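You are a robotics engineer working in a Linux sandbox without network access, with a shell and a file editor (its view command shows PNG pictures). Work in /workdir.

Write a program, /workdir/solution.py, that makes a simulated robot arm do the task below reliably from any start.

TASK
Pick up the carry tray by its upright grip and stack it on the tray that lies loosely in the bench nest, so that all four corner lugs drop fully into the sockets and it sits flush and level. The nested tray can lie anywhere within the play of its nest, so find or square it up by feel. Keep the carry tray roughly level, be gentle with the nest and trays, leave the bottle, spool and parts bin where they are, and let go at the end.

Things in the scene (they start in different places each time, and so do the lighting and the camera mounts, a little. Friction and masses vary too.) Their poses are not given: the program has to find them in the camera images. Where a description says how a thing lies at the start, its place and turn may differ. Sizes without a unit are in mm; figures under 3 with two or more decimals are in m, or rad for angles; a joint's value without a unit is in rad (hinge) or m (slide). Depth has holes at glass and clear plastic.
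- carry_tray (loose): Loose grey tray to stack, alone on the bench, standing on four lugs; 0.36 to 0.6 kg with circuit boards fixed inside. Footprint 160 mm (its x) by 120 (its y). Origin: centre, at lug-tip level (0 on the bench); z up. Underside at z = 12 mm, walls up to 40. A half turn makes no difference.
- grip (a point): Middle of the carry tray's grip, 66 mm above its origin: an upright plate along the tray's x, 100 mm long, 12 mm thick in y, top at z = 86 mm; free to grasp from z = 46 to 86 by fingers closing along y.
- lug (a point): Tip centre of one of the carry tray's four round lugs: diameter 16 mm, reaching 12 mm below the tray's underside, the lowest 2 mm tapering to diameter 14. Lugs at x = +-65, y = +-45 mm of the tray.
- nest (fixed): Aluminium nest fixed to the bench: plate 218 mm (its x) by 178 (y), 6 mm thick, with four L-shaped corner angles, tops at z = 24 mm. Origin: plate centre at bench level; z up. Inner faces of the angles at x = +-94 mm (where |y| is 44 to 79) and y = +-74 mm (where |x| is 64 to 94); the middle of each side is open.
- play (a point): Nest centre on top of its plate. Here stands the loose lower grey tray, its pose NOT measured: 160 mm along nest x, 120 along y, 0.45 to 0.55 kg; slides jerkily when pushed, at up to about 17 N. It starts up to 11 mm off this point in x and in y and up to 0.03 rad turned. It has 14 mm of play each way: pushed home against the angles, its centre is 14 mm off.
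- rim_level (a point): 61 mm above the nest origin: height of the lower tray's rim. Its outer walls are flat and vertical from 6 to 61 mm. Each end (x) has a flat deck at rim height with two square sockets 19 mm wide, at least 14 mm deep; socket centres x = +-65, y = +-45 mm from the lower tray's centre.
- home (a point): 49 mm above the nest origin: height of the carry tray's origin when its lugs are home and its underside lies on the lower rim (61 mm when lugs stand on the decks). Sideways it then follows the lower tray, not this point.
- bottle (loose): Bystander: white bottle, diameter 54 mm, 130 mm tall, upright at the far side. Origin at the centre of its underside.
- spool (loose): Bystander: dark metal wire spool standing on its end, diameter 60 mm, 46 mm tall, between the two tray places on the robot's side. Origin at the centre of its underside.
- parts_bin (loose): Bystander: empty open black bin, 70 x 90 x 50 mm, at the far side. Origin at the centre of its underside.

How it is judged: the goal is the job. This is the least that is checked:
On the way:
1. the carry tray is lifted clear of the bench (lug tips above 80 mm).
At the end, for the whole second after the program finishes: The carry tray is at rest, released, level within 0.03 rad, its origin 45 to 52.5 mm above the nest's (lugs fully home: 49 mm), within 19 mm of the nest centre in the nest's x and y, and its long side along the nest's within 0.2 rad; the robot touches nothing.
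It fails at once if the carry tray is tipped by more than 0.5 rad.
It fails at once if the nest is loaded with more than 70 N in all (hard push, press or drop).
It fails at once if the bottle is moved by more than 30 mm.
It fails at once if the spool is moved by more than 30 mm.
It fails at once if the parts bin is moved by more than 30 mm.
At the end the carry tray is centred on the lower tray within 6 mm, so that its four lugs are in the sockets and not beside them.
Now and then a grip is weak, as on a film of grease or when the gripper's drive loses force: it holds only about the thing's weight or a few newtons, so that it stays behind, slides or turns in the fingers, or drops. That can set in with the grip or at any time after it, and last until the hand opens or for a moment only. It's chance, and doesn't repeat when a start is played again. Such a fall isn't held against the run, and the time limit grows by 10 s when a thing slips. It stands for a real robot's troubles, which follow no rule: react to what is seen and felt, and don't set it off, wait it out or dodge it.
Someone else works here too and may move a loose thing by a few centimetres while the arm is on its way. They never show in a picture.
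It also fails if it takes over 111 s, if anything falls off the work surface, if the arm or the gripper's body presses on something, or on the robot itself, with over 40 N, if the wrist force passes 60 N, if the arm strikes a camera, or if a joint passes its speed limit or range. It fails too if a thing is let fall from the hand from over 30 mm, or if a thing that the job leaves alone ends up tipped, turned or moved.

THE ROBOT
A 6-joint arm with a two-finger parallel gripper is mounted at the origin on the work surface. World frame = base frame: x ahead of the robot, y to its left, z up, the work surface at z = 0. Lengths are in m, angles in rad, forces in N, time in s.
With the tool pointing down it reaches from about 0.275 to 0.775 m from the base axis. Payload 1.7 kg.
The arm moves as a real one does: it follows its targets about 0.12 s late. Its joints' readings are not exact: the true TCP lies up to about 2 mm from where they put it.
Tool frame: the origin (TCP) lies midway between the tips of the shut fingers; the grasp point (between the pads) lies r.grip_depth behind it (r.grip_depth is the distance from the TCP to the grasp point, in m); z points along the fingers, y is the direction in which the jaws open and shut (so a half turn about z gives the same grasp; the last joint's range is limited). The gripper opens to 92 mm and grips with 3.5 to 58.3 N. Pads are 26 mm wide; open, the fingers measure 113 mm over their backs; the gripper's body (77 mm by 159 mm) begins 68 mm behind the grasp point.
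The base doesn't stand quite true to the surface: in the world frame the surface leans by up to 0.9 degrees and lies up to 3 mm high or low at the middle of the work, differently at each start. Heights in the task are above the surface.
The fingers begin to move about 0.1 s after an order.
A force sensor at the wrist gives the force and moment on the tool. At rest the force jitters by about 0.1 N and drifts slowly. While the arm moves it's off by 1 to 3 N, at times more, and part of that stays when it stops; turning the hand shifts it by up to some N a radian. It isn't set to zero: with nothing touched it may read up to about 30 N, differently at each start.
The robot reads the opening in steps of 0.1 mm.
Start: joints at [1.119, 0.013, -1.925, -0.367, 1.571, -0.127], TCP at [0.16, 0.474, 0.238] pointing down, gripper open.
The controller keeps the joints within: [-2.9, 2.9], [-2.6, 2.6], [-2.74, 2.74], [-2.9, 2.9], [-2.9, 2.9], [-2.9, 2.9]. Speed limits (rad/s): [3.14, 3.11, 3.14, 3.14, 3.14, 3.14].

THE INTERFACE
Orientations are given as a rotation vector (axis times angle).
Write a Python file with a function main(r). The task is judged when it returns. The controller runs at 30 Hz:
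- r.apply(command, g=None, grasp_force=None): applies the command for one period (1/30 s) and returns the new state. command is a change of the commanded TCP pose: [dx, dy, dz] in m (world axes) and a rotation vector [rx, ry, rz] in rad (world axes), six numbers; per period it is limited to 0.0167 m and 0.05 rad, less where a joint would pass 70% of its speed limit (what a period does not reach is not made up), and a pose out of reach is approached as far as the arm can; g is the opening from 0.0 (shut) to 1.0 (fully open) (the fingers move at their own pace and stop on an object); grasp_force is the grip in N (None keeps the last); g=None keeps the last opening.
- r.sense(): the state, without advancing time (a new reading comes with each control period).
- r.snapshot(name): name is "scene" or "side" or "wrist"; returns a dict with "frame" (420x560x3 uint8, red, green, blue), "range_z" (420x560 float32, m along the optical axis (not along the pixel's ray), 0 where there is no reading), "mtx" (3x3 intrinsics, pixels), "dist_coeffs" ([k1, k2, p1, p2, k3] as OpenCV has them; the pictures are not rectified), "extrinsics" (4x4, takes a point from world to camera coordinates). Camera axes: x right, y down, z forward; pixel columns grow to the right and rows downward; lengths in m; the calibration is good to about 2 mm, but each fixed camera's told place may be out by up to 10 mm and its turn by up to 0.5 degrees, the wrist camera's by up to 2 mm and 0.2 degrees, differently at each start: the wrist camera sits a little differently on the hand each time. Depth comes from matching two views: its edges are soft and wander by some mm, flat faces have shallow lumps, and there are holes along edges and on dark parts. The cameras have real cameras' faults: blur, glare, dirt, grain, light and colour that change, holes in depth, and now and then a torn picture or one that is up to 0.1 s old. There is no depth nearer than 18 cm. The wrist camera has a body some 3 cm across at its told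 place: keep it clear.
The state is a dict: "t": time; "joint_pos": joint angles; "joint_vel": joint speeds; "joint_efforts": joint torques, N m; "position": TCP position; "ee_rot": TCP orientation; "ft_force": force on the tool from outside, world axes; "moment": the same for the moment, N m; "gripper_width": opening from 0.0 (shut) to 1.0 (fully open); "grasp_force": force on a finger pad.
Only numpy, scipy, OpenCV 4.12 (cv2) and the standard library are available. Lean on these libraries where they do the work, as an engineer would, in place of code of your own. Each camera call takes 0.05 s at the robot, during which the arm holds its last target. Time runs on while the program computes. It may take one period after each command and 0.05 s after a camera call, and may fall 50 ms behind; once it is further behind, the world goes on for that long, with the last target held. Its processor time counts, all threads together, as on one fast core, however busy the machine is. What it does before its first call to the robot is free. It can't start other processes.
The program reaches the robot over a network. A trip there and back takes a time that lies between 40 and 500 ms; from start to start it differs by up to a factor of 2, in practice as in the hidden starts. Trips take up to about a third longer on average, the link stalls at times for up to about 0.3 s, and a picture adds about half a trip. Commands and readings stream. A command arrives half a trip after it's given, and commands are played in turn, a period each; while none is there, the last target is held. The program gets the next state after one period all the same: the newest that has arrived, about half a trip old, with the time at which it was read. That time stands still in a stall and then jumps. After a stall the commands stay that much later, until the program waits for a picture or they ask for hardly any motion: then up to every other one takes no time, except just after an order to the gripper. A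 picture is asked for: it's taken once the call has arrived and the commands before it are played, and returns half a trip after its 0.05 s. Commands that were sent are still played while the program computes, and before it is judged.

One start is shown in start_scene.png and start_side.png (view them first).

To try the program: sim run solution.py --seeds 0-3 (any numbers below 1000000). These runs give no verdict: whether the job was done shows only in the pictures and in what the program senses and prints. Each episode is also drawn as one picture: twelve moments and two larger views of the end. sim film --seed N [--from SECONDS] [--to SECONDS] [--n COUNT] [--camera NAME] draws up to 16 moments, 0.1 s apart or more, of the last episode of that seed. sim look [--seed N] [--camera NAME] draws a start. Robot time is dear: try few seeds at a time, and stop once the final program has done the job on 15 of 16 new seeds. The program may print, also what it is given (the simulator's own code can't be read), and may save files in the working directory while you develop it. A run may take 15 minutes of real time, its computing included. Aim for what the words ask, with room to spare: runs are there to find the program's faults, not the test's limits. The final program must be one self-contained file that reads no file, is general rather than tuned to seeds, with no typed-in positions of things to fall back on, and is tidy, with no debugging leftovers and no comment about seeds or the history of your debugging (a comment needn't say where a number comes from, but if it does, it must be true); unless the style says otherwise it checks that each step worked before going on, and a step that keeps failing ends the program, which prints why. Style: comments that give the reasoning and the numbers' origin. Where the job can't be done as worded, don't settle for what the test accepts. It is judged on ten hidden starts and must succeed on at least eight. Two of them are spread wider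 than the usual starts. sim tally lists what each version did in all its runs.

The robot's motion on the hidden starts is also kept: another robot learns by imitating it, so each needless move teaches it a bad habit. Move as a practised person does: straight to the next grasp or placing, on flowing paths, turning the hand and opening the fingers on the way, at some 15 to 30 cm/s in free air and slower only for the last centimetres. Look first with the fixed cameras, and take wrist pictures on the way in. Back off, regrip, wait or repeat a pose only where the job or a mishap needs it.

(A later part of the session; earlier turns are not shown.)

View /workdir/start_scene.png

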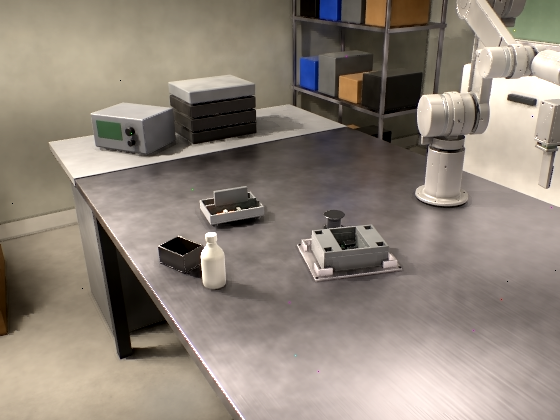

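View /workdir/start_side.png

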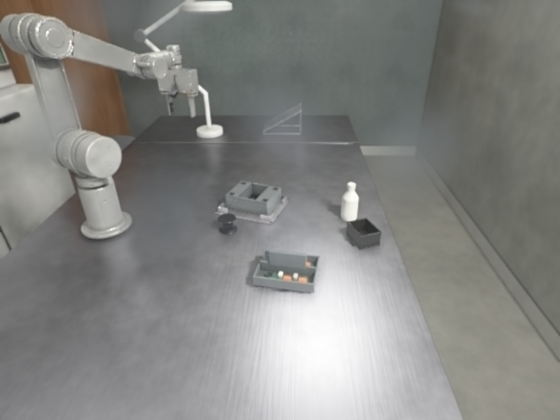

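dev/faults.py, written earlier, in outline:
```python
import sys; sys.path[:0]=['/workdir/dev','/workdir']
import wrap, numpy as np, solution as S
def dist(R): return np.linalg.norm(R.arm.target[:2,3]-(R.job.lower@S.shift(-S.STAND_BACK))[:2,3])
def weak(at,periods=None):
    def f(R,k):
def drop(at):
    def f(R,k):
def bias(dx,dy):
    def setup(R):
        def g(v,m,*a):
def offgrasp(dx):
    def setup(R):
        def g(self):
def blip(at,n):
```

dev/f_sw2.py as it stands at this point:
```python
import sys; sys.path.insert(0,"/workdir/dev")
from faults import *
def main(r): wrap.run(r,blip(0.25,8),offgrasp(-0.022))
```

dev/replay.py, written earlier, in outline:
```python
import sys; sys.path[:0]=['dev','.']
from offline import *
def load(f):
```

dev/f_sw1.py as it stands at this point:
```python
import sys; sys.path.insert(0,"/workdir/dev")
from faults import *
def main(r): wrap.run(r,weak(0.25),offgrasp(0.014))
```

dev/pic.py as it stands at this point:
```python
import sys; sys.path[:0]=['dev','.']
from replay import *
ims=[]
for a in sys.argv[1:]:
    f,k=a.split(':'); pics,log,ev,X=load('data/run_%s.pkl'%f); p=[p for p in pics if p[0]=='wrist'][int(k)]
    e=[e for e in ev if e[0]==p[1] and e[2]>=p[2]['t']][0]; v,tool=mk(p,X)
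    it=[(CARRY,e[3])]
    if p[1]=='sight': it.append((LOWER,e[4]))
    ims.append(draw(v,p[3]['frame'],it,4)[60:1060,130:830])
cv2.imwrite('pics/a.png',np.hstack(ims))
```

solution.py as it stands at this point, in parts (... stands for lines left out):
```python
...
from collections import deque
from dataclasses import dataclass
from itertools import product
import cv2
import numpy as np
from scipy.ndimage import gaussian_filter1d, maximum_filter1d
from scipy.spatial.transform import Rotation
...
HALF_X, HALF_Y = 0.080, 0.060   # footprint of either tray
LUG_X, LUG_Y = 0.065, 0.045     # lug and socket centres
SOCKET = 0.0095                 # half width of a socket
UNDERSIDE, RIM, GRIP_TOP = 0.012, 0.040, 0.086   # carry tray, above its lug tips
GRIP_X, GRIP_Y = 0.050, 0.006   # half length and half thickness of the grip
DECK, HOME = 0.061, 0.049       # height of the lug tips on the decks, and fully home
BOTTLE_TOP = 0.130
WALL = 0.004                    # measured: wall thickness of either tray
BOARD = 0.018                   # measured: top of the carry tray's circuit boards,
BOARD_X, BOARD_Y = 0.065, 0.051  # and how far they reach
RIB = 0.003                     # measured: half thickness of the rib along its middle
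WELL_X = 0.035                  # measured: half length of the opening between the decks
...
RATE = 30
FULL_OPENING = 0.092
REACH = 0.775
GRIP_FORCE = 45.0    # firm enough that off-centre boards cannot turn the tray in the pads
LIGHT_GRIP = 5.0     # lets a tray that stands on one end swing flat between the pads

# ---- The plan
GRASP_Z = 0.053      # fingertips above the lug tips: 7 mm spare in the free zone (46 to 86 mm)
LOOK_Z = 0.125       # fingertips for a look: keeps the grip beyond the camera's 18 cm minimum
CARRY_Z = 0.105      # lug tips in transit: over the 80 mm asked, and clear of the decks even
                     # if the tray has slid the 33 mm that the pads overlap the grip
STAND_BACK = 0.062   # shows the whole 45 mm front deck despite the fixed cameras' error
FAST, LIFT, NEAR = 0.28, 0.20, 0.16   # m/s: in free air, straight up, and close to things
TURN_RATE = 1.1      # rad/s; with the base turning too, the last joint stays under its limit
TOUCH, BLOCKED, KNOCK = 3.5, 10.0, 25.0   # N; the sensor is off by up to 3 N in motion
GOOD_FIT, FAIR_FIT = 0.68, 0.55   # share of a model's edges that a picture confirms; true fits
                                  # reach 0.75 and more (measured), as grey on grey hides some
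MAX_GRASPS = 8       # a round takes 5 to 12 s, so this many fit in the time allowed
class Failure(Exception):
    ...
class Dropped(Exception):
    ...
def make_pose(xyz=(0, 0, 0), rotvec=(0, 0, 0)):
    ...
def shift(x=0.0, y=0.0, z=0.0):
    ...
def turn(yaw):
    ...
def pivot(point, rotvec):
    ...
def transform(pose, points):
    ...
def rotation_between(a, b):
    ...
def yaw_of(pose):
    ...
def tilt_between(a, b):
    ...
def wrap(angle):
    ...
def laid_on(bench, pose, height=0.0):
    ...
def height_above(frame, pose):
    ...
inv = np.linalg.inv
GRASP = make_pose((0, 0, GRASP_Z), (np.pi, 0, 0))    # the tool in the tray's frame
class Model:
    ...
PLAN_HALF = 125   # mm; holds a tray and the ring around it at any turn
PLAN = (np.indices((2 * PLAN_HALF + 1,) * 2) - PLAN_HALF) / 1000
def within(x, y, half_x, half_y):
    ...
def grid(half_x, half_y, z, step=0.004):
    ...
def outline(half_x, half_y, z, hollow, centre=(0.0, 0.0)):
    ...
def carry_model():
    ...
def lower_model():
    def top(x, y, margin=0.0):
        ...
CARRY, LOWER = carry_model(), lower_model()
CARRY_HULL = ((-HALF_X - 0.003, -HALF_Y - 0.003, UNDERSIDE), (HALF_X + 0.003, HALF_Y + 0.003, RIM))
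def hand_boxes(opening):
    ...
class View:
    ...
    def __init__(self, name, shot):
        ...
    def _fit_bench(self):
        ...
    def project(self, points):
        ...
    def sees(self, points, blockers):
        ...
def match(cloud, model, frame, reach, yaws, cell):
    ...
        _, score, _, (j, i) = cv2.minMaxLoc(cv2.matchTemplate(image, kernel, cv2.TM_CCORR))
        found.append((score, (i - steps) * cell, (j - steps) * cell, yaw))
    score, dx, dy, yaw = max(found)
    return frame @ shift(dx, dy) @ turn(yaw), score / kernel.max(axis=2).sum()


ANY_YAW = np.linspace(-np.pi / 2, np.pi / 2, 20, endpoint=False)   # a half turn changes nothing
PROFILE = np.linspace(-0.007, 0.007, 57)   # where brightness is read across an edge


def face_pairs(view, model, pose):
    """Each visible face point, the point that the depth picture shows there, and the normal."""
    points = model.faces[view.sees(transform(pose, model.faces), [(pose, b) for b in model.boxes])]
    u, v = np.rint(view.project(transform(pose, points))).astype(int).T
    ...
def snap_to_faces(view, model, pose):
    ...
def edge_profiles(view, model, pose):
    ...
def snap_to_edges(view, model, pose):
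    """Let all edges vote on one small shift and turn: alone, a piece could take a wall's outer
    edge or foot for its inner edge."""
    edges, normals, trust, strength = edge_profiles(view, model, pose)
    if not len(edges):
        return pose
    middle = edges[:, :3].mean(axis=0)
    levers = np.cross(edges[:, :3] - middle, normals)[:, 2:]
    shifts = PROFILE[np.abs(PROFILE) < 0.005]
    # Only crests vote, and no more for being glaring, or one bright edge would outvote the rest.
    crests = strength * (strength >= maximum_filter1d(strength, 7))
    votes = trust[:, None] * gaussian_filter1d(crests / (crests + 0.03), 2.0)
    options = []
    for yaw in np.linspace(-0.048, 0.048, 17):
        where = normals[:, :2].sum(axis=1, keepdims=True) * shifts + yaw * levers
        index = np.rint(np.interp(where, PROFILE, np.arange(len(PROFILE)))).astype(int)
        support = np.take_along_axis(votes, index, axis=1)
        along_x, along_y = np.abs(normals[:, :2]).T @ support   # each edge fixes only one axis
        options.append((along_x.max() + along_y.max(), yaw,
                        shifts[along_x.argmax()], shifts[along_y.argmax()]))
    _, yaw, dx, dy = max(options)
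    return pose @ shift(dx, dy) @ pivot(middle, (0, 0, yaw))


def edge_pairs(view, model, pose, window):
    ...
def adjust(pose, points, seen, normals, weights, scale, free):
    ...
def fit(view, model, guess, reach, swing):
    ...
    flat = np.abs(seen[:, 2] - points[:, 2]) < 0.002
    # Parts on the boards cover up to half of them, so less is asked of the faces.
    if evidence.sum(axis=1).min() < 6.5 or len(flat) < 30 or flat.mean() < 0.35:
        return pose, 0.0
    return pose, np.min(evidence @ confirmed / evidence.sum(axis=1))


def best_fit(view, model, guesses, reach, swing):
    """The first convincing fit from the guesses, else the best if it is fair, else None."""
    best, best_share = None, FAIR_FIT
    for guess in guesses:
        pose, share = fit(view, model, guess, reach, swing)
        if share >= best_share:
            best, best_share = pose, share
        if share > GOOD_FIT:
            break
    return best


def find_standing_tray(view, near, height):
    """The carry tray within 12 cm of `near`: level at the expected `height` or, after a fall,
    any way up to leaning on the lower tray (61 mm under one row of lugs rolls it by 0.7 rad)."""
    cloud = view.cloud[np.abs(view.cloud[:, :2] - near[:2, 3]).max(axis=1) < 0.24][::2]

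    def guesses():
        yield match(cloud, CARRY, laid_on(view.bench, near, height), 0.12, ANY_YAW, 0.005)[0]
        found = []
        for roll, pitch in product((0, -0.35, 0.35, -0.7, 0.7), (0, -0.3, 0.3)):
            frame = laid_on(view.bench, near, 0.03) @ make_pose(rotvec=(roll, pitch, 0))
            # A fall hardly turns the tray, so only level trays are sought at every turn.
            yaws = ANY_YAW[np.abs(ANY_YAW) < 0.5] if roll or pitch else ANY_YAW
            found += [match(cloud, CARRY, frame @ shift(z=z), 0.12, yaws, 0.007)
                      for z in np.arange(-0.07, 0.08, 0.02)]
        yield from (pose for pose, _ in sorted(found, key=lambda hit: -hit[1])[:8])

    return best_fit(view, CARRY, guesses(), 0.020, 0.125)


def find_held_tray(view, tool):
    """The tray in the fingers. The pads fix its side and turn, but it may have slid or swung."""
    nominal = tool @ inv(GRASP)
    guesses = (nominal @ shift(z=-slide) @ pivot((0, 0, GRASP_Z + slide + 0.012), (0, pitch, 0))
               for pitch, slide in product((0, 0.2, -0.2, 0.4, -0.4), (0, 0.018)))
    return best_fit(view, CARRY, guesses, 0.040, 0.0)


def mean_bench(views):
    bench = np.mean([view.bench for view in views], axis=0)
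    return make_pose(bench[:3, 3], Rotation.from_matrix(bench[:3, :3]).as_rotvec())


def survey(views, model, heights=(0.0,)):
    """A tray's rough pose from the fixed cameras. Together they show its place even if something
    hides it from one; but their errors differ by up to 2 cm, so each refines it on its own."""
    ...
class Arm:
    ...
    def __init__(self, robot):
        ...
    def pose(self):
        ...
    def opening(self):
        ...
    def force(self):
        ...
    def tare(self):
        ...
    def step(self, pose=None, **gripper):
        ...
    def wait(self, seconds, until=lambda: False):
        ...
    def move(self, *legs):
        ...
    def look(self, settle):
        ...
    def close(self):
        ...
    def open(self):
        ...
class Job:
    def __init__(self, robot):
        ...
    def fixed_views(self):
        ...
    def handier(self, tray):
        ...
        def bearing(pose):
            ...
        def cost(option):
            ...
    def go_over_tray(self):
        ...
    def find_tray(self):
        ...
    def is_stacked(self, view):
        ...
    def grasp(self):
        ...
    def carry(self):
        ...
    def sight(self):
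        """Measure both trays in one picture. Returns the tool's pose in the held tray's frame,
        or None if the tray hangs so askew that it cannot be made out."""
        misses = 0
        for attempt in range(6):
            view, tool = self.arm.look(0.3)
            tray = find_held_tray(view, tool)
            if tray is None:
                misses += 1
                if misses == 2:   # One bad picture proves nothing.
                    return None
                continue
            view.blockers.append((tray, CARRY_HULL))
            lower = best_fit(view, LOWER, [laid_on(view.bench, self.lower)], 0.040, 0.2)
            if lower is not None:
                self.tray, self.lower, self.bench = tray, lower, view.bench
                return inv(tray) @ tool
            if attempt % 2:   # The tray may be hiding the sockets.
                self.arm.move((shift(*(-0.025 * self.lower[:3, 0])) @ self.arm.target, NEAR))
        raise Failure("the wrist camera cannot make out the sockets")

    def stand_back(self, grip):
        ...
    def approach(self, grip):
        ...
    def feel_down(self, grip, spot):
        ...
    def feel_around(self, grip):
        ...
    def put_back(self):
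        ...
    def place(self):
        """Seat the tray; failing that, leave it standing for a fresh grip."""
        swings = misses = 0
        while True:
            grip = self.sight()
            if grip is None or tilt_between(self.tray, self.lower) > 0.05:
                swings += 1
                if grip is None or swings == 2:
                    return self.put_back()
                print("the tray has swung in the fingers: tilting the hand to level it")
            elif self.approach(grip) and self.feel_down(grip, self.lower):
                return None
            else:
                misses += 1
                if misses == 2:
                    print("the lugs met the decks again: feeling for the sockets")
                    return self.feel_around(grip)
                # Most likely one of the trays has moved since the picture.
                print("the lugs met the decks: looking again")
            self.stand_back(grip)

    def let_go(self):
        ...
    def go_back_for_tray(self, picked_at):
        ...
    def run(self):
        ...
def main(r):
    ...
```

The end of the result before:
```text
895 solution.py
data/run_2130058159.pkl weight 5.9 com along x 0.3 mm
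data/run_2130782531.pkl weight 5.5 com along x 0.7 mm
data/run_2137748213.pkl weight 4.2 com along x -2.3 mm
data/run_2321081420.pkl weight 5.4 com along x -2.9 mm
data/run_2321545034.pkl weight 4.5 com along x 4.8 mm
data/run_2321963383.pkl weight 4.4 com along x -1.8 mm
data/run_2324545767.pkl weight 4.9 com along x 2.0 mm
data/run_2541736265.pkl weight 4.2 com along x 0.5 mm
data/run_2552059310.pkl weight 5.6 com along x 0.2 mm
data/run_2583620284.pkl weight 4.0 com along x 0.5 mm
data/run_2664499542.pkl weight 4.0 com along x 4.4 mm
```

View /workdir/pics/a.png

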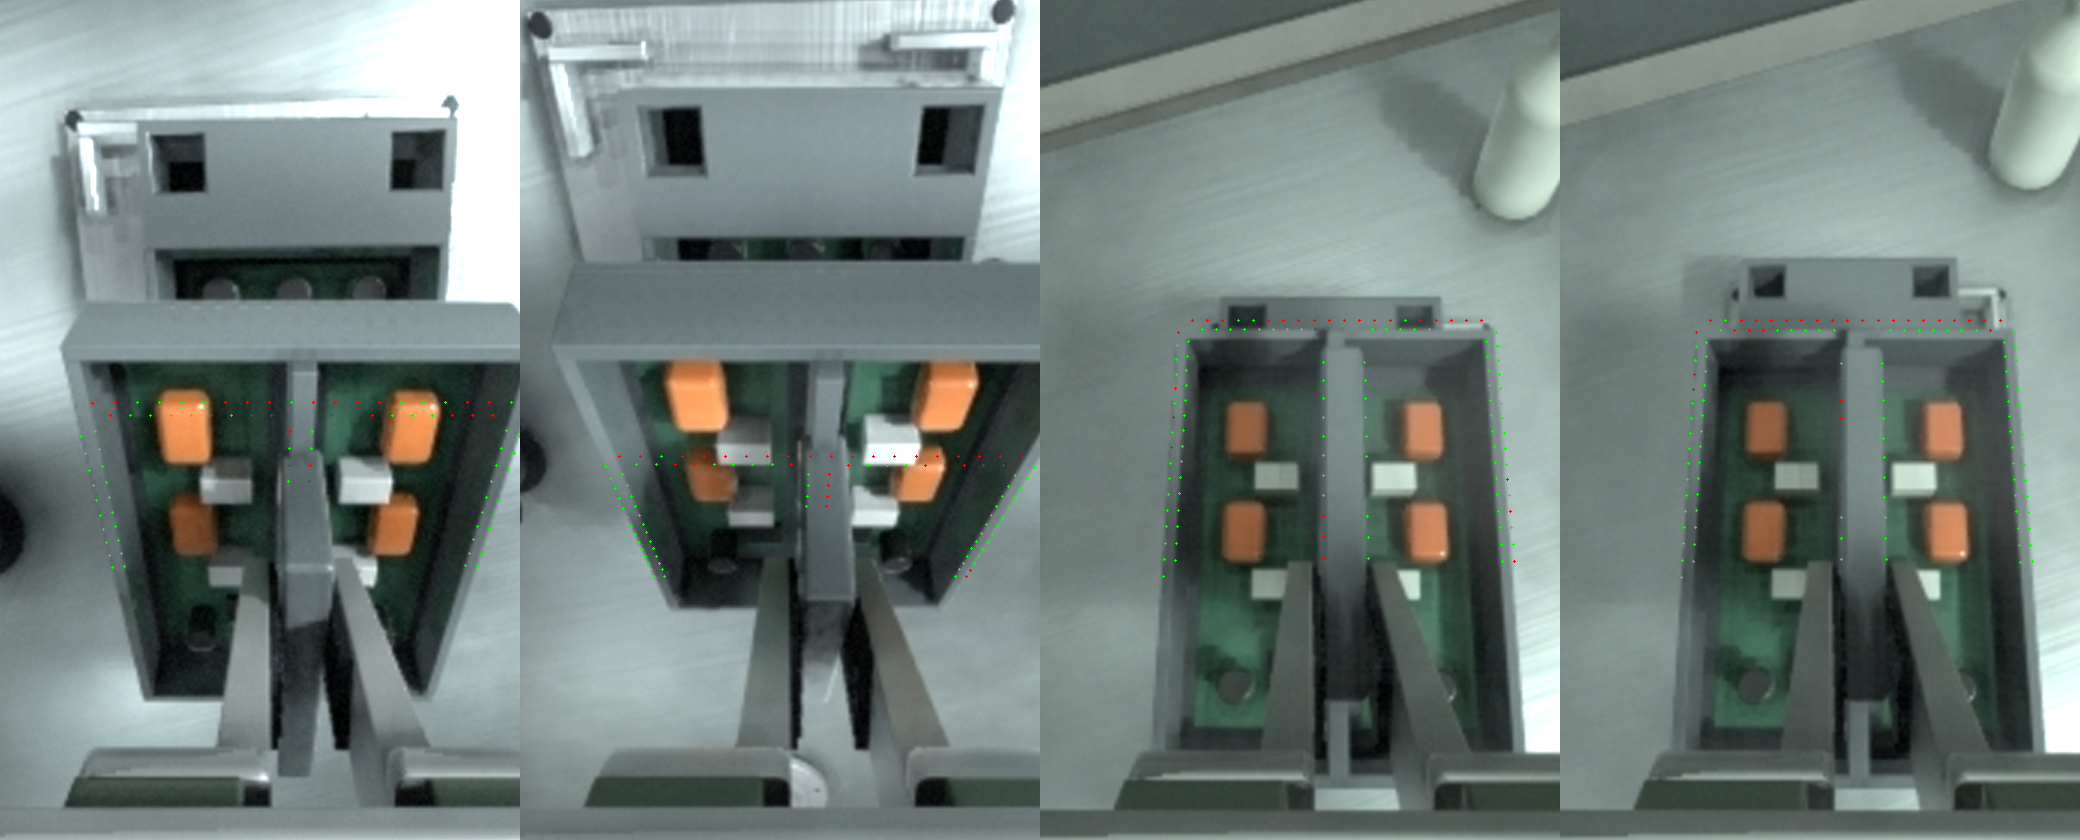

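```bash
cd /workdir; python3 - <<'E'
s=open('solution.py').read()
def rep(a,b):
    global s
    assert s.count(a)==1,a
    s=s.replace(a,b)
def between(a,b,new):
    global s
    i=s.index(a); j=s.index(b,i); s=s[:i]+new+s[j:]
between("def best_fit(","def find_standing",'''def best_fit(view, model, guesses):
    """The first convincing fit from the guesses (pose, reach, swing), else the best if it is
    fair, else None."""
    best, best_share = None, FAIR_FIT
    for guess in guesses:
        pose, share = fit(view, model, *guess)
        if share >= best_share:
            best, best_share = pose, share
        if share > GOOD_FIT:
            break
    return best


''')
rep("return best_fit(view, CARRY, guesses(), 0.020, 0.125)","return best_fit(view, CARRY, ((pose, 0.020, 0.125) for pose in guesses()))")
between("    guesses = (nominal @","\n\ndef mean_bench",'''    # Swung front up, it is too near for depth, so there the pivot at the pads must place it.
    swung = [(nominal @ shift(z=-slide) @ pivot((0, 0, 0.07), (0, pitch, 0)), 0.002, 0.0)
             for pitch, slide in product((-0.1, 0.1, -0.2, 0.2, 0), (0, 0.018))]
    return best_fit(view, CARRY, [(nominal, 0.040, 0.0), *swung])
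''')
rep("[laid_on(view.bench, self.lower)], 0.040, 0.2)","[(laid_on(view.bench, self.lower), 0.040, 0.2)])")
rep('''            if grip is None or tilt_between(self.tray, self.lower) > 0.05:
                swings += 1
                if grip is None or swings == 2:
''','''            # Beyond 0.25 rad, a hand tilted to match would spoil the view of the sockets.
            if grip is None or tilt_between(grip, GRASP) > 0.25:
                return self.put_back()
            if tilt_between(self.tray, self.lower) > 0.05:
                swings += 1
                if swings == 2:   # It hangs freely.
''')
rep("CARRY_Z = 0.105      # lug tips in transit: over the 80 mm asked, and clear of the decks even\n                     # if the tray has slid the 33 mm that the pads overlap the grip",
    "CARRY_Z = 0.112      # lug tips in transit: over the 80 mm asked, and clear of the decks even if\n                     # the tray slides the 33 mm that the pads overlap the grip and swings 0.2 rad")
open('solution.py','w').write(s)
E
mk(){ printf 'import sys; sys.path.insert(0,"/workdir/dev")\nfrom faults import *\ndef main(r): wrap.run(r,%s)\n' "$2" > dev/$1.py; }
mk f_sw1 'weak(0.25),offgrasp(0.014)'; mk f_sw2 'blip(0.25,8),offgrasp(0.007)';  mk f_sw3 'blip(0.25,8),offgrasp(-0.007)'
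sim run dev/f_sw1.py --seeds 12 > /tmp/o1 & sim run dev/f_sw2.py --seeds 13 >/tmp/o2 &  sim run dev/f_sw3.py --seeds 11 >/tmp/o3; wait; cat /tmp/o[123] | grep -v '] 0.0$'
```

```text
seed 12: ran (27.92 s, 0.75 s of it while the program computed)
  peaks (forces smoothed over 0.04 s; joint_speed as a share of its limit): {'wrist_N': 7.87, 'joint_speed': 0.27}
  printed:
      3.9 find_tray tray [ 600.04  303.02    1.39  -10.63    3.48 1064.99] vs prior [-3.24 -4.7  20.75] h 0.2 tilt 0.002 rel lower [  -7.53  487.89 1327.36]
      >> weak grip
        fit C [ 420.65 -152.6    97.89   -0.82 -423.82 -259.91] 0.57
      8.6 sight held [  15.08   -0.55   -6.86    4.01 -407.89   -3.2 ] lower vs prior [ 6.58 -2.3   3.31 14.96]
    the tray hangs askew in the fingers: putting it down for a fresh grip
     17.8 find_tray tray [ 593.91  290.15    1.46  -10.29    2.85 1064.53] vs prior [-14.24  -0.87  -0.47] h 0.2 tilt 0.001 rel lower [  -9.57  476.37 1311.93]
     22.5 sight held [-0.38 -0.59 -1.6   4.57  1.85 -0.05] lower vs prior [-0.05 -0.01  0.02 -0.23]
     25.0 feel_down True pose [ 0.85  0.08 49.32 -0.64 -3.38  0.04] maxF [2.99 1.28 7.82]
     26.4 find_tray tray [ 486.83 -173.64   52.45   -3.58   -8.54 -247.83] vs prior [ 0.4  -0.23 -0.3 ] h 49.1 tilt 0.003 rel lower [ 0.78  0.37 -0.24]
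    stacked: the carry tray sits level at home height
    /workdir/data/run_2856453918.pkl
seed 12 drawn, picture: /workdir/pics/film_23_12.png
1 run
seed 13: ran (16.08 s, 0.63 s of it while the program computed)
  peaks (forces smoothed over 0.04 s; joint_speed as a share of its limit): {'wrist_N': 7.28, 'joint_speed': 0.23}; upsets: ['carry_tray was moved 32 mm at 3.1 s']
  printed:
      4.5 find_tray tray [605.56  94.27   2.15   7.38   2.8  987.62] vs prior [-29.14  -8.72   4.98] h 0.1 tilt 0.003 rel lower [  13.03  389.36 1204.68]
      >> blip
        fit C [ 445.23 -269.83  112.86    1.17 -113.71 -214.92] 0.65
      9.1 sight held [   1.15   -1.77   -2.62    1.73 -118.54    0.41] lower vs prior [ 4.47 -0.72 -1.98 27.98]
    the tray has swung in the fingers: tilting the hand to level it
        fit C [ 447.37 -273.23  113.96   -1.61    3.41 -192.43] 0.64
     10.4 sight held [   1.07   -1.86   -2.6    -1.36 -117.62    0.78] lower vs prior [ 0.14  0.07 -0.08  0.38]
     13.0 feel_down True pose [ 0.65  0.08 49.1  -0.83 -2.64  0.09] maxF [1.52 1.44 7.33]
     14.6 find_tray tray [ 514.51 -285.03   50.39    0.68    9.85 -190.28] vs prior [ 1.61 -1.81 -0.95] h 49.2 tilt 0.003 rel lower [ 0.85  0.04 -1.57]
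    stacked: the carry tray sits level at home height
    /workdir/data/run_2849215159.pkl
seed 13 drawn, picture: /workdir/pics/film_24_13.png
1 run
seed 11: ran (17.11 s, 1.81 s of it while the program computed)
  peaks (forces smoothed over 0.04 s; joint_speed as a share of its limit): {'wrist_N': 6.35, 'joint_speed': 0.26}
  printed:
        fit C [ 542.72 -231.16   -1.06   -7.62   -2.94  175.3 ] 0.84
      5.4 find_tray tray [ 542.72 -231.16   -1.06   -7.62   -2.94  175.3 ] vs prior [ -4.36   0.48 -23.43] h 0.1 tilt 0.002 rel lower [  41.55 -421.31  519.45]
      >> blip
     10.1 sight held [ 7.06 -1.64 -0.31 -2.13  8.42  0.1 ] lower vs prior [-1.39  3.   -3.91 27.28]
     12.7 feel_down True pose [ 0.6   0.5  49.18  0.75 -2.72 -0.03] maxF [1.78 0.8  5.34]
        fit C [ 641.53  184.74   46.57   -3.92   -4.48 -316.41] 0.22
        fit C [ 645.65  183.4    46.6    -4.01   -5.58 -316.73] 0.81
     14.3 find_tray tray [ 645.65  183.4    46.6    -4.01   -5.58 -316.73] vs prior [ 7.36 -1.22  0.26] h 49.0 tilt 0.002 rel lower [0.3  0.42 0.14]
    stacked: the carry tray sits level at home height
    /workdir/data/run_2847947669.pkl
seed 11 drawn, picture: /workdir/pics/film_25_11.png
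1 run
```

```bash
cd /workdir; python3 dev/pic.py 2847947669:3 2849215159:3 2847947669:2; OPENBLAS_NUM_THREADS=1 python3 dev/stress.py data/run_2847947669.pkl data/run_2849215159.pkl data/run_2664499542.pkl data/run_2552059310.pkl data/run_2583620284.pkl data/run_2541736265.pkl data/run_2856453918.pkl
```

View /workdir/pics/a.png

```text
data/run_2847947669.pkl
   survey lower [  1.3  -3.  -27.3] carry [ 4.4 -0.4 23.4] 0.32
   stand q 0.84-0.84 vs run [ 0. -0. -0.] spread [0. 0. 0.] depth-match err [  1.7   0.2 -11.7] [ 2.6  1.8 19.2] 100ms
   held  q 0.96-0.96 vs run [0. 0. 0.] spread [0. 0. 0.] depth-match err [ 2.3 -0.5  1.3] [3.4 1.1 4. ] 52ms
   lower q 0.92-0.92 vs run [-0.  0. -0.] spread [0. 0. 0.] depth-match err [ 0.7  0.4 -6.4] [ 1.6  1.2 11.9] 94ms
   stand q 0.22-0.77 vs run [-0. -0. -0.] spread [4.3 0.  0.4] depth-match err [ 2.6  0.1 -4.5] [ 5.4  1.4 15.8] 95ms
data/run_2849215159.pkl
   survey lower [ -4.4   0.8 -28. ] carry [29.2  8.6 -5. ] 0.31
   stand q 0.92-0.92 vs run [ 0. -0.  0.] spread [0. 0. 0.] depth-match err [  0.9   0.2 -10.7] [ 2.5  1.1 17.1] 93ms
   held  q 0.65-0.65 vs run [-5.5 -0.1  0.1] spread [0.  0.  0.1] depth-match err [-1.3 -0.3  0.3] [2.3 1.6 3.4] 49ms
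   lower q 0.95-0.95 vs run [-0.   0.  -0.1] spread [0. 0. 0.] depth-match err [ 0.7 -0.3 -0.8] [ 1.2  1.5 12.7] 110ms
   held  q 0.64-0.64 vs run [-5.4  0.1 -1.6] spread [0.  0.  0.1] depth-match err [-1.6 -0.6  2.6] [2.  1.6 4.9] 53ms
   lower q 0.96-0.96 vs run [ 0.   0.  -0.1] spread [0. 0. 0.] depth-match err [ 0.7 -0.  -6.3] [ 1.6  0.9 18.6] 96ms
   stand q 0.94-0.94 vs run [ 0.  0. -0.] spread [0.  0.  0.1] depth-match err [ 1.1  0.2 -0.8] [ 1.7  1.6 14.1] 83ms
data/run_2664499542.pkl
   survey lower [ -0.9  10.  -45.4] carry [-8.   7.8  1.9] 0.3
   stand q 0.25-0.85 vs run [-1.9  0.   0.1] spread [3.7 0.  0.3] depth-match err [ 3.1  0.  -5.3] [ 5.   0.9 18.8] 108ms
   stand q 0.79-0.79 vs run [-0. -0. -0.] spread [0. 0. 0.] depth-match err [ 1.4 -0.5 -1.5] [ 2.   1.8 11.1] 98ms
   held  q 0.97-0.97 vs run [ 0. -0.  0.] spread [0.  0.  0.1] depth-match err [ 2.  -0.6  0.5] [3.  1.2 3. ] 63ms
   lower q 0.91-0.91 vs run [ 0. -0.  0.] spread [0. 0. 0.] depth-match err [ 0.7  0.2 -0.3] [ 1.3  1.5 10.4] 93ms
   stand q 0.93-0.93 vs run [-0.  0. -0.] spread [0.  0.  0.1] depth-match err [ 0.8 -0.2 -5.4] [ 1.7  1.5 10.6] 101ms
data/run_2552059310.pkl
   survey lower [-1.1  5.1 20.8] carry [ 17.   16.2 -21.1] 0.34
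   stand q 0.80-0.80 vs run [-0.  0.  0.] spread [0. 0. 0.] depth-match err [ 0.6 -0.1  0.1] [ 1.1  1.3 11. ] 98ms
   held  q 0.95-0.95 vs run [-0.  0.  0.] spread [0. 0. 0.] depth-match err [-1.2 -0.6  0.8] [2.6 1.5 3.6] 59ms
   lower q 0.98-0.98 vs run [ 3.  -3.5  0. ] spread [0. 0. 0.] depth-match err [ 0.2 -0.5 -0.3] [0.7 1.1 7.2] 89ms
   held  q 0.97-0.97 vs run [ 0.  0. -0.] spread [0. 0. 0.] depth-match err [-1.1 -0.4  0.5] [3.  0.9 3.9] 46ms
   lower q 0.96-0.96 vs run [ 3.  -3.5 -0. ] spread [0.  0.  0.2] depth-match err [ 0.5 -0.5  0.3] [1.2 1.  8.9] 84ms
   stand q 0.92-0.92 vs run [ 0. -0. -0.] spread [0. 0. 0.] depth-match err [ 0.9 -0.1 -7.7] [ 2.   1.  11.9] 91ms
data/run_2583620284.pkl
   survey lower [ 5.9 -5.3  6.3] carry [-13.9 -16.7 -11.6] 0.3
   stand q 0.91-0.91 vs run [0. 0. 0.] spread [0. 0. 0.] depth-match err [ 1.7 -0.3  3.5] [ 2.1  1.3 12.9] 101ms
   stand q 0.82-0.82 vs run [ 0.  0. -0.] spread [0. 0. 0.] depth-match err [ 2.3  0.1 -3.7] [ 3.   1.3 20.6] 96ms
   stand q 0.91-0.91 vs run [0. 0. 0.] spread [0. 0. 0.] depth-match err [ 1.2 -0.1 -7.7] [ 1.7  1.3 14.2] 104ms
   stand q 0.91-0.92 vs run [ 0.  0. -0.] spread [0. 0. 0.] depth-match err [ 1.4 -0.4 -8.1] [ 1.8  1.8 18.8] 92ms
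   held  q 0.99-0.99 vs run [-0. -0. -0.] spread [0. 0. 0.] depth-match err [ 0.2 -0.6 -1.1] [1.  1.  3.3] 59ms
   lower q 0.91-0.91 vs run [ 0. -0.  0.] spread [0. 0. 0.] depth-match err [ 0.5 -0.3  8.3] [ 1.7  1.1 20.7] 97ms
   stand q 0.22-0.93 vs run [-2.   0.   0.6] spread [4.  0.  1.2] depth-match err [  3.    0.1 -16.4] [ 4.8  1.  26.5] 106ms
data/run_2541736265.pkl
   survey lower [-9.2  4.2 -8. ] carry [ -5.3   9.8 -14.2] 0.34
   stand q 0.25-0.86 vs run [-0. -0.  0.] spread [4.  0.  0.5] depth-match err [ 2.7  0.3 -1.3] [ 4.7  1.3 10.5] 99ms
   held  q 0.97-0.99 vs run [-0.  -0.   0.1] spread [0.  0.  0.1] depth-match err [-1.1 -0.8  0. ] [2.9 1.7 3.7] 51ms
   lower q 0.98-0.98 vs run [ 0.  0. -0.] spread [0. 0. 0.] depth-match err [ 0.3  0.1 -0.3] [ 1.2  0.9 19.2] 91ms
   stand q 0.95-0.95 vs run [-0. -0.  0.] spread [0. 0. 0.] depth-match err [0.7 0.5 0.8] [ 1.4  1.4 14.5] 87ms
data/run_2856453918.pkl
   survey lower [ -6.5   2.4 -14.9] carry [  3.3   4.6 -20.7] 0.31
   stand q 0.92-0.92 vs run [ 0.  0. -0.] spread [0. 0. 0.] depth-match err [ 1.5  0.2 -3.3] [ 2.4  1.  13.9] 97ms
   held  q 0.51-0.57 vs run [-15.2   0.    0.6] spread [0.  0.  0.1] depth-match err [-2.6 -0.3 -0.6] [3.4 1.3 3.9] 55ms
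   lower q 0.80-0.80 vs run [ 0.  -0.1  0.5] spread [0. 0. 0.] depth-match err [ 0.3  0.1 -0.3] [1.4 0.7 6.8] 103ms
   stand q 0.90-0.90 vs run [ 0.  0. -0.] spread [0. 0. 0.] depth-match err [ 1.4  0.5 -6.7] [ 2.1  1.4 12.4] 102ms
   held  q 0.97-0.98 vs run [ 0.  0. -0.] spread [0. 0. 0.] depth-match err [-1.1 -0.1  1. ] [2.6 1.  3.7] 52ms
   lower q 0.96-0.96 vs run [-0. -0.  0.] spread [0. 0. 0.] depth-match err [ 0.4 -0.1  1.9] [ 0.9  1.3 23.9] 95ms
   stand q 0.95-0.95 vs run [ 0. -0.  0.] spread [0. 0. 0.] depth-match err [ 0.1  0.6 -2.6] [ 1.6  0.9 14.9] 103ms
```

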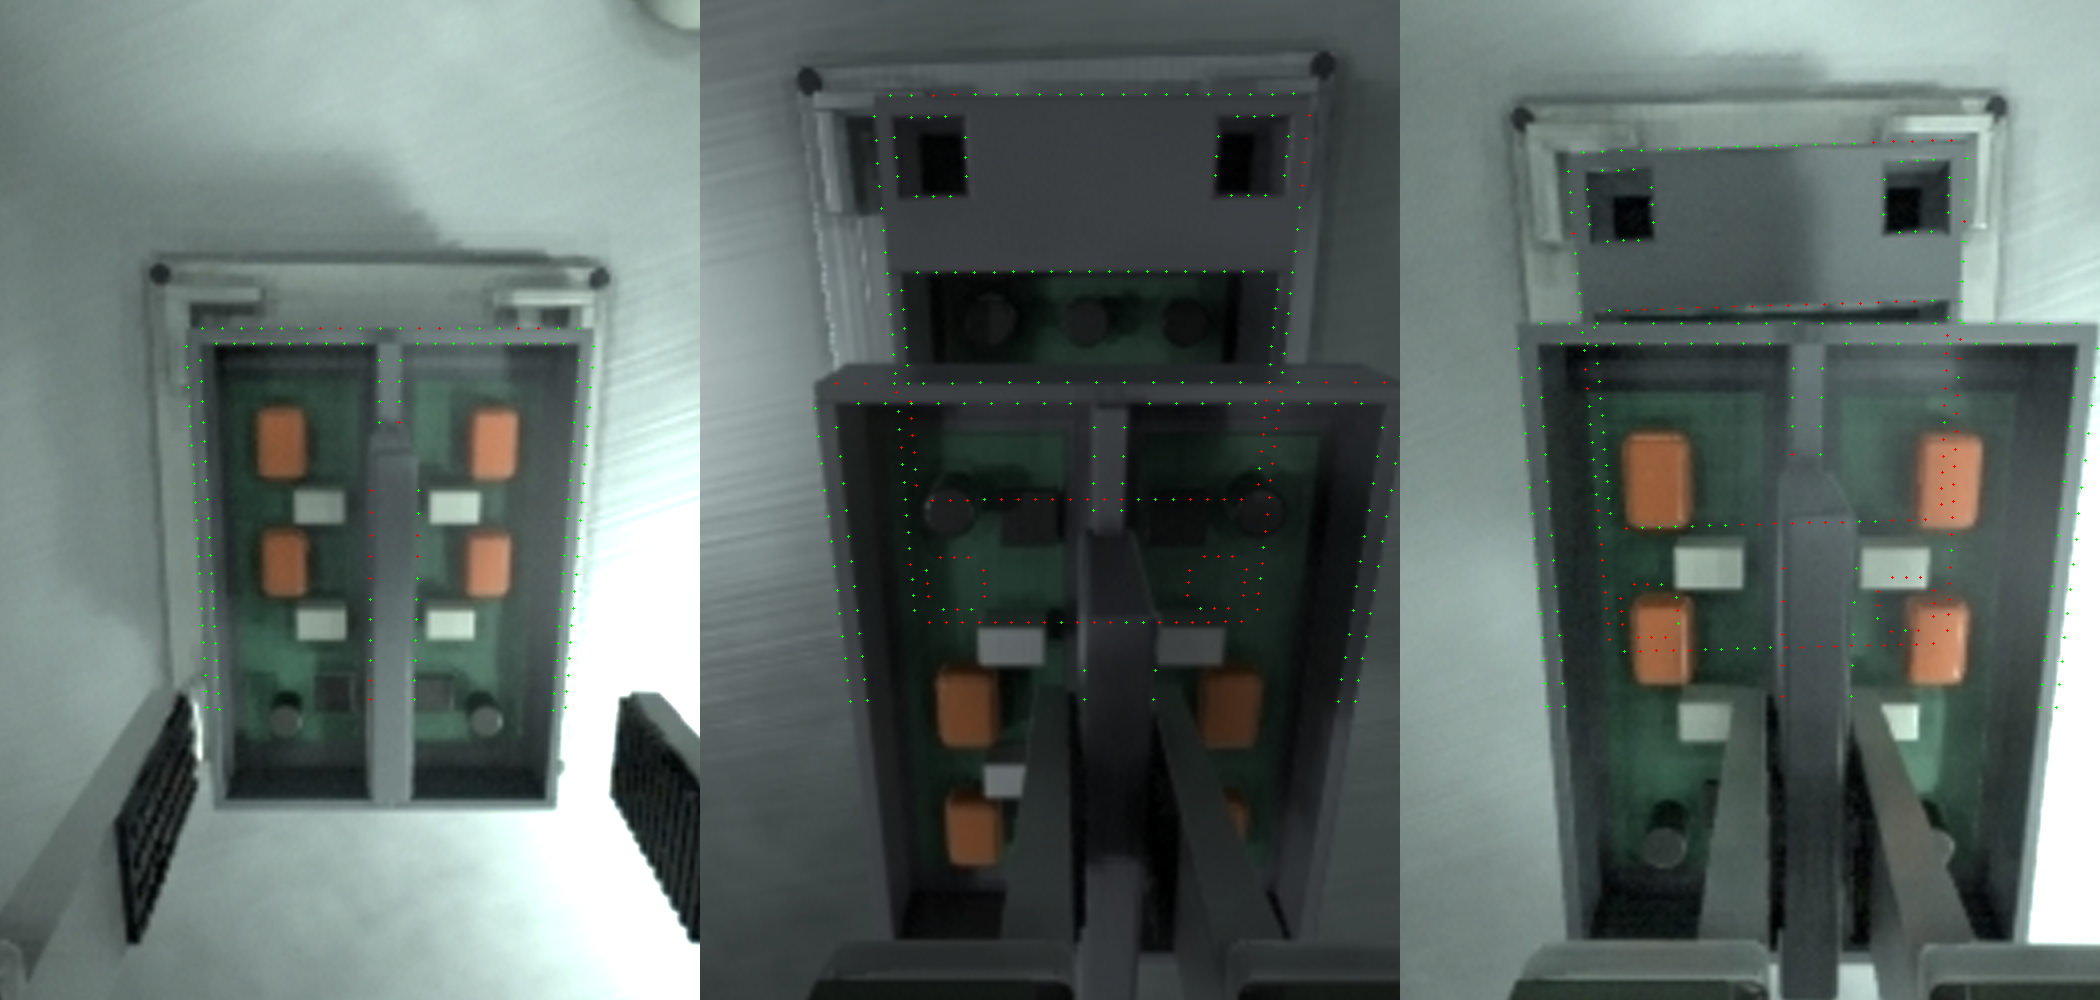

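```bash
cd /workdir; python3 - <<'E'
s=open('solution.py').read()
def rep(a,b):
    global s
    assert s.count(a)==1,a
    s=s.replace(a,b)
rep("PROFILE = np.linspace(-0.007, 0.007, 57)","PROFILE = np.linspace(-0.010, 0.010, 81)")
rep("shifts = PROFILE[np.abs(PROFILE) < 0.005]","shifts = PROFILE[np.abs(PROFILE) < 0.0075]   # the depth match is up to 5 mm off (measured)")
rep("    votes = trust[:, None] * gaussian","    # Outer edges vote almost in full: it is the pair of edges that identifies a wall.\n    votes = np.minimum(3 * trust, 1)[:, None] * gaussian")
rep("def best_fit(view, model, guesses):","def best_fit(view, model, guesses, enough=GOOD_FIT):")
rep("if share > GOOD_FIT:","if share > enough:")
rep("    return best_fit(view, CARRY, [(nominal, 0.040, 0.0), *swung])","    # This fit aims the lugs, and from so near a true one confirms 0.85 or more (measured).\n    return best_fit(view, CARRY, [(nominal, 0.040, 0.0), *swung], enough=0.8)")
open('solution.py','w').write(s)
E
export OPENBLAS_NUM_THREADS=1; ls data/run_* | grep -v -e 2671446653 -e 2769878934 -e 2780959213 | xargs -P4 -n4 python3 dev/stress.py | grep -v survey | cut -c1-85
```

```text
data/run_2849215159.pkl
   stand q 0.92-0.92 vs run [-0.  0.  0.] spread [0. 0. 0.] depth-match err [ 1.4  0.
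   held  q 0.97-0.97 vs run [ 0. -0.  0.] spread [0.  0.  0.1] depth-match err [-6.7 
   lower q 0.94-0.94 vs run [-0. -0. -0.] spread [0. 0. 0.] depth-match err [ 0.3  0.
   held  q 0.60-0.94 vs run [-0.  0. -0.] spread [5.4 0.1 2.2] depth-match err [-6.8 
   lower q 0.96-0.96 vs run [ 0.   0.  -0.3] spread [0. 0. 0.] depth-match err [ 0.6 
   stand q 0.93-0.93 vs run [ 0.  0. -0.] spread [0. 0. 0.] depth-match err [ 1.2  0.
data/run_2856453918.pkl
   stand q 0.92-0.92 vs run [ 0. -0.  0.] spread [0. 0. 0.] depth-match err [ 1.5  0.
   held  q 0.40-0.43 vs run [-15.4  -0.    1.5] spread [0.1 0.  0.1] depth-match err 
   lower q 0.80-0.80 vs run [ 0.  -0.1  0.5] spread [0. 0. 0.] depth-match err [ 0.4 
   stand q 0.90-0.90 vs run [0. 0. 0.] spread [0.1 0.  0.1] depth-match err [ 1.4  0.
   held  q 0.25-0.98 vs run [ 0. -0. -0.] spread [4.1 0.  1.3] depth-match err [ 0.2 
   lower q 0.96-0.96 vs run [-0. -0. -0.] spread [0. 0. 0.] depth-match err [0.2 0.1 
   stand q 0.25-0.95 vs run [ 0. -0.  0.] spread [3.9 0.  0.3] depth-match err [ 0.9 
data/run_2321545034.pkl
   stand q 0.91-0.91 vs run [ 0.   0.  -0.7] spread [0. 0. 0.] depth-match err [  0.9
   held  q 0.96-0.96 vs run [ 0.1  0.  -0.8] spread [0. 0. 0.] depth-match err [-0.9 
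   lower q 0.90-0.90 vs run [-0.  0. -0.] spread [0. 0. 0.] depth-match err [0.3 0.  
   stand q 0.87-0.87 vs run [-0.  -0.   0.1] spread [0. 0. 0.] depth-match err [ 1.1 
data/run_2321963383.pkl
   stand q 0.25-0.94 vs run [ 0.  -0.  -0.8] spread [4.  0.  1.4] depth-match err [ 2
   held  q 0.25-0.87 vs run [-0.  -0.  -0.8] spread [4.  0.  0.4] depth-match err [0.
   lower q 0.93-0.93 vs run [-0.  0. -0.] spread [0. 0. 0.] depth-match err [0.7 0.  
   stand q 0.81-0.82 vs run [-0.1  3.7  1.2] spread [0. 0. 0.] depth-match err [ 0.6 
data/run_2324545767.pkl
   stand q 0.85-0.85 vs run [ 0.  -0.   0.9] spread [0. 0. 0.] depth-match err [ 1.2 
   held  q 1.00-1.00 vs run [ 0.   0.  -0.8] spread [0. 0. 0.] depth-match err [-0.  
   lower q 0.91-0.91 vs run [ 0.   0.  -0.1] spread [0. 0. 0.] depth-match err [ 0.4 
   stand q 0.95-0.95 vs run [ 0.  -0.  -0.7] spread [0. 0. 0.] depth-match err [ 1.1 
data/run_2541736265.pkl
   stand q 0.25-0.86 vs run [-2.  -0.   0.3] spread [4.  0.  0.5] depth-match err [ 3
   held  q 0.97-0.97 vs run [-0.  -0.   0.1] spread [0.  0.  0.1] depth-match err [-0
   lower q 0.98-0.98 vs run [-0.  0. -0.] spread [0. 0. 0.] depth-match err [ 0.4 -0.
   stand q 0.95-0.95 vs run [-0.  0.  0.] spread [0. 0. 0.] depth-match err [ 0.8 -0.
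data/run_2130058159.pkl
   stand q 0.78-0.78 vs run [ 0.2  0.1 -0.4] spread [0.  0.  0.1] depth-match err [ 1
   held  q 0.98-0.98 vs run [ 0.8  0.  -0.5] spread [0. 0. 0.] depth-match err [-2.3 
   lower q 0.91-0.91 vs run [-0.1 -0.1  1.9] spread [0. 0. 0.] depth-match err [  0.4
   stand q 0.25-0.96 vs run [-1.7  0.  -1. ] spread [3.9 0.  0.2] depth-match err [ 2
data/run_2130782531.pkl
   stand q 0.99-0.99 vs run [ 0.2  0.  -0.7] spread [0. 0. 0.] depth-match err [ 0.9 
   held  q 0.99-1.00 vs run [ 0.4  0.  -0.7] spread [0.  0.  0.1] depth-match err [ 1
   lower q 0.76-0.76 vs run [ 1.2 -0.9 16.5] spread [0. 0. 0.] depth-match err [ 0.1 
   stand q 0.25-0.91 vs run [ 0.2  0.  -1. ] spread [3.9 0.  0.6] depth-match err [ 1
data/run_2137748213.pkl
   stand q 0.94-0.94 vs run [-0.3  0.  -0.4] spread [0. 0. 0.] depth-match err [-0.9 
   stand q 1.00-1.00 vs run [ 0.  -0.  -0.7] spread [0. 0. 0.] depth-match err [ 0.8 
   held  q 0.98-0.98 vs run [ 0.7  0.1 -1. ] spread [0.  0.  0.1] depth-match err [-0
   lower q 0.90-0.90 vs run [ 0.1 -0.   0.1] spread [0.  0.  0.1] depth-match err [ 0
   stand q 0.25-0.93 vs run [ 0.2  0.  -1.1] spread [3.9 0.1 1.5] depth-match err [ 2
data/run_2321081420.pkl
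   stand q 0.25-0.99 vs run [-0.   0.  -0.7] spread [4.  0.  0.2] depth-match err [-2
   held  q 0.97-0.98 vs run [-0.   0.  -0.7] spread [0. 0. 0.] depth-match err [-0.5 
   lower q 0.57-0.74 vs run [ 4.3  0.  -0.3] spread [4.3 0.  0.2] depth-match err [-2
   stand q 0.95-0.95 vs run [ 0.   0.  -0.9] spread [0. 0. 0.] depth-match err [ 1.2 
data/run_2552059310.pkl
   stand q 0.77-0.77 vs run [0. 0. 0.] spread [0. 0. 0.] depth-match err [ 0.9  0.3 -
   held  q 0.95-0.95 vs run [-0.  0.  0.] spread [0. 0. 0.] depth-match err [-0.8 -0.
   lower q 0.98-0.98 vs run [ 3.  -3.5 -0. ] spread [0. 0. 0.] depth-match err [ 0.5 
   held  q 0.97-0.97 vs run [-0.  0. -0.] spread [0. 0. 0.] depth-match err [-1.7 -0.
   lower q 0.96-0.96 vs run [ 3.  -3.5 -0.1] spread [0.  0.  0.1] depth-match err [ 0
   stand q 0.92-0.92 vs run [ 0.   0.  -0.1] spread [0.  0.  0.1] depth-match err [ 1
data/run_2583620284.pkl
   stand q 0.89-0.91 vs run [-4.2  0.  -1.1] spread [4.2 0.  1.1] depth-match err [ 4
   stand q 0.82-0.82 vs run [ 0.  -0.  -0.2] spread [0. 0. 0.] depth-match err [ 2.3 
   stand q 0.91-0.91 vs run [ 0.  0. -0.] spread [0. 0. 0.] depth-match err [ 0.8  0.
   stand q 0.91-0.92 vs run [ 0. -0. -0.] spread [0. 0. 0.] depth-match err [ 1.5  0.
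   held  q 0.99-0.99 vs run [-0. -0. -0.] spread [0. 0. 0.] depth-match err [-0.3 -0.
   lower q 0.91-0.91 vs run [-0. -0.  0.] spread [0. 0. 0.] depth-match err [ 0.8 -0.
   stand q 0.22-0.92 vs run [-0.  -0.   0.2] spread [4.  0.  1.3] depth-match err [ 1
data/run_2664499542.pkl
   stand q 0.25-0.25 vs run [-3.7 -0.   0.4] spread [0. 0. 0.] depth-match err [ 5.3 
   stand q 0.79-0.79 vs run [-0.  0.  0.] spread [0. 0. 0.] depth-match err [ 1.2  0.
   held  q 0.97-0.97 vs run [0. 0. 0.] spread [0. 0. 0.] depth-match err [ 2.2 -1.2  
   lower q 0.91-0.91 vs run [ 0. -0. -0.] spread [0. 0. 0.] depth-match err [ 0.7  0.
   stand q 0.92-0.93 vs run [-0.  0.  0.] spread [0.  0.  0.1] depth-match err [ 0.6 
data/run_2847947669.pkl
   stand q 0.84-0.84 vs run [ 0. -0. -0.] spread [0. 0. 0.] depth-match err [  1.4   
   held  q 0.96-0.96 vs run [ 0.  0. -0.] spread [0. 0. 0.] depth-match err [2.8 0.1 
   lower q 0.92-0.92 vs run [-0.   0.  -0.1] spread [0. 0. 0.] depth-match err [ 0.8 
   stand q 0.22-0.22 vs run [-4.3 -0.   0.3] spread [0. 0. 0.] depth-match err [ 5.3
```

```bash
cd /workdir; OPENBLAS_NUM_THREADS=1 python3 - <<'E'
import sys,glob; sys.path[:0]=['dev','.']
from replay import *
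np.set_printoptions(precision=2,linewidth=250)
for f,k in (('2847947669',3),('2664499542',1),('2321963383',1),('2321081420',2)):
    pics,log,ev,X=load('data/run_%s.pkl'%f); p=[p for p in pics if p[0]=='wrist'][k]; v,tool=mk(p,X)
    e=[e for e in ev if e[0]==p[1] and e[2]>=p[2]['t']][0]; T=e[3]; m=CARRY
    if p[1]=='sight': v.blockers.append((T,CARRY_HULL)); T=e[4]; m=LOWER
    if T[:3,0]@tool[:3,0]<0: T=T@turn(np.pi)
    ed,n,tr,st=edge_profiles(v,m,T); print(f,'eye',transform(inv(T),v.eye)*1e3)
    for x in np.unique(ed[ed[:,3]!=0,0]):
        g=(ed[:,0]==x)&(ed[:,3]!=0); print('  x',round(x*1e3,1),'n',ed[g,3][0],g.sum(),tr[g].mean().round(2),(st[g].mean(0)[16:65:2]*100).round().astype(int))
    for dx in (-.002,0,.001,.002): print('   snap',dx,d(inv(T)@snap_to_edges(v,m,T@shift(dx)))[[0,1,5]])
E
```

```text
2847947669 eye [ 73.29   8.98 289.1 ]
  x 76.0 n -1.0 18 0.1 [ 3  4  5  6  6  4  4  3  2  2  4 18 32 34 23 10  3  2  5  6  7  6  4  2  1]
  x 80.0 n 1.0 20 0.3 [ 2  8 17 25 24 13  3  1  1  3  4  4  5  6  5  3  3  3  4  4  3  3  3  6 10]
   snap -0.002 [-4.25  0.25  0.  ]
   snap 0 [-4.25  0.25  0.  ]
   snap 0.001 [-4.25  0.25  0.  ]
   snap 0.002 [-4.25  0.25  0.  ]
2664499542 eye [ 74.21  16.04 290.31]
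  x 76.0 n -1.0 18 0.1 [ 2  4  5  5  7  7  5  4  6  5 10 22 23 14  6  2  2  5  7  7  5  2  1  4  7]
  x 80.0 n 1.0 20 0.3 [ 2  1  5 12 20 19  8  5  5  4  4  6  6  5  6  4  2  1  0  0  1  1  1  1  0]
   snap -0.002 [ 0. -0.  0.]
   snap 0 [-3.75 -0.    0.  ]
   snap 0.001 [-3.75  0.    0.  ]
   snap 0.002 [-3.75 -0.    0.  ]
2321963383 eye [ 80.13  11.65 289.92]
  x 76.0 n -1.0 18 1.0 [ 1  3  6  6  4  2  1  0  0  1  5 12 17 15  9  3  0  0  0  0  0  0  0  1  3]
  x 80.0 n 1.0 20 0.3 [ 1  3  7 13 14 10  5  2  2  3  4  4  5  7  6  3  1  1  1  1  1  1  1  1  1]
   snap -0.002 [ 0. -0. -0.]
   snap 0 [ 0. -0. -0.]
   snap 0.001 [ 0. -0. -0.]
   snap 0.002 [ 0. -0. -0.]
2321081420 eye [ 21.75   8.2  325.72]
  x 35.0 n -1.0 19 0.1 [ 1  1  1  0  1  1  1  1  1  2  5  9 10 11 14 19 25 24 17  8  5  7  7  5  3]
  x 55.2 n 1.0 6 1.0 [ 0  1  0  0  0  0  0  1  5 12 25 38 43 37 25 13  5  1  0  0  0  0  0  0  0]
  x 74.8 n -1.0 6 1.0 [ 5  3  4  9 11  7  3  1  1  5 13 22 24 19 11  6  6  9 10  9  7  5  3  2  2]
  x 80.0 n 1.0 20 0.3 [ 4  6  7  6  3  1  0  1  4  7  8  4  2  4  4  4  3  2  1  6 11 13 10  5  2]
   snap -0.002 [4.25 0.   0.  ]
   snap 0 [4.25 0.   0.  ]
   snap 0.001 [4.25 0.   0.  ]
   snap 0.002 [4.25 0.   0.  ]
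```

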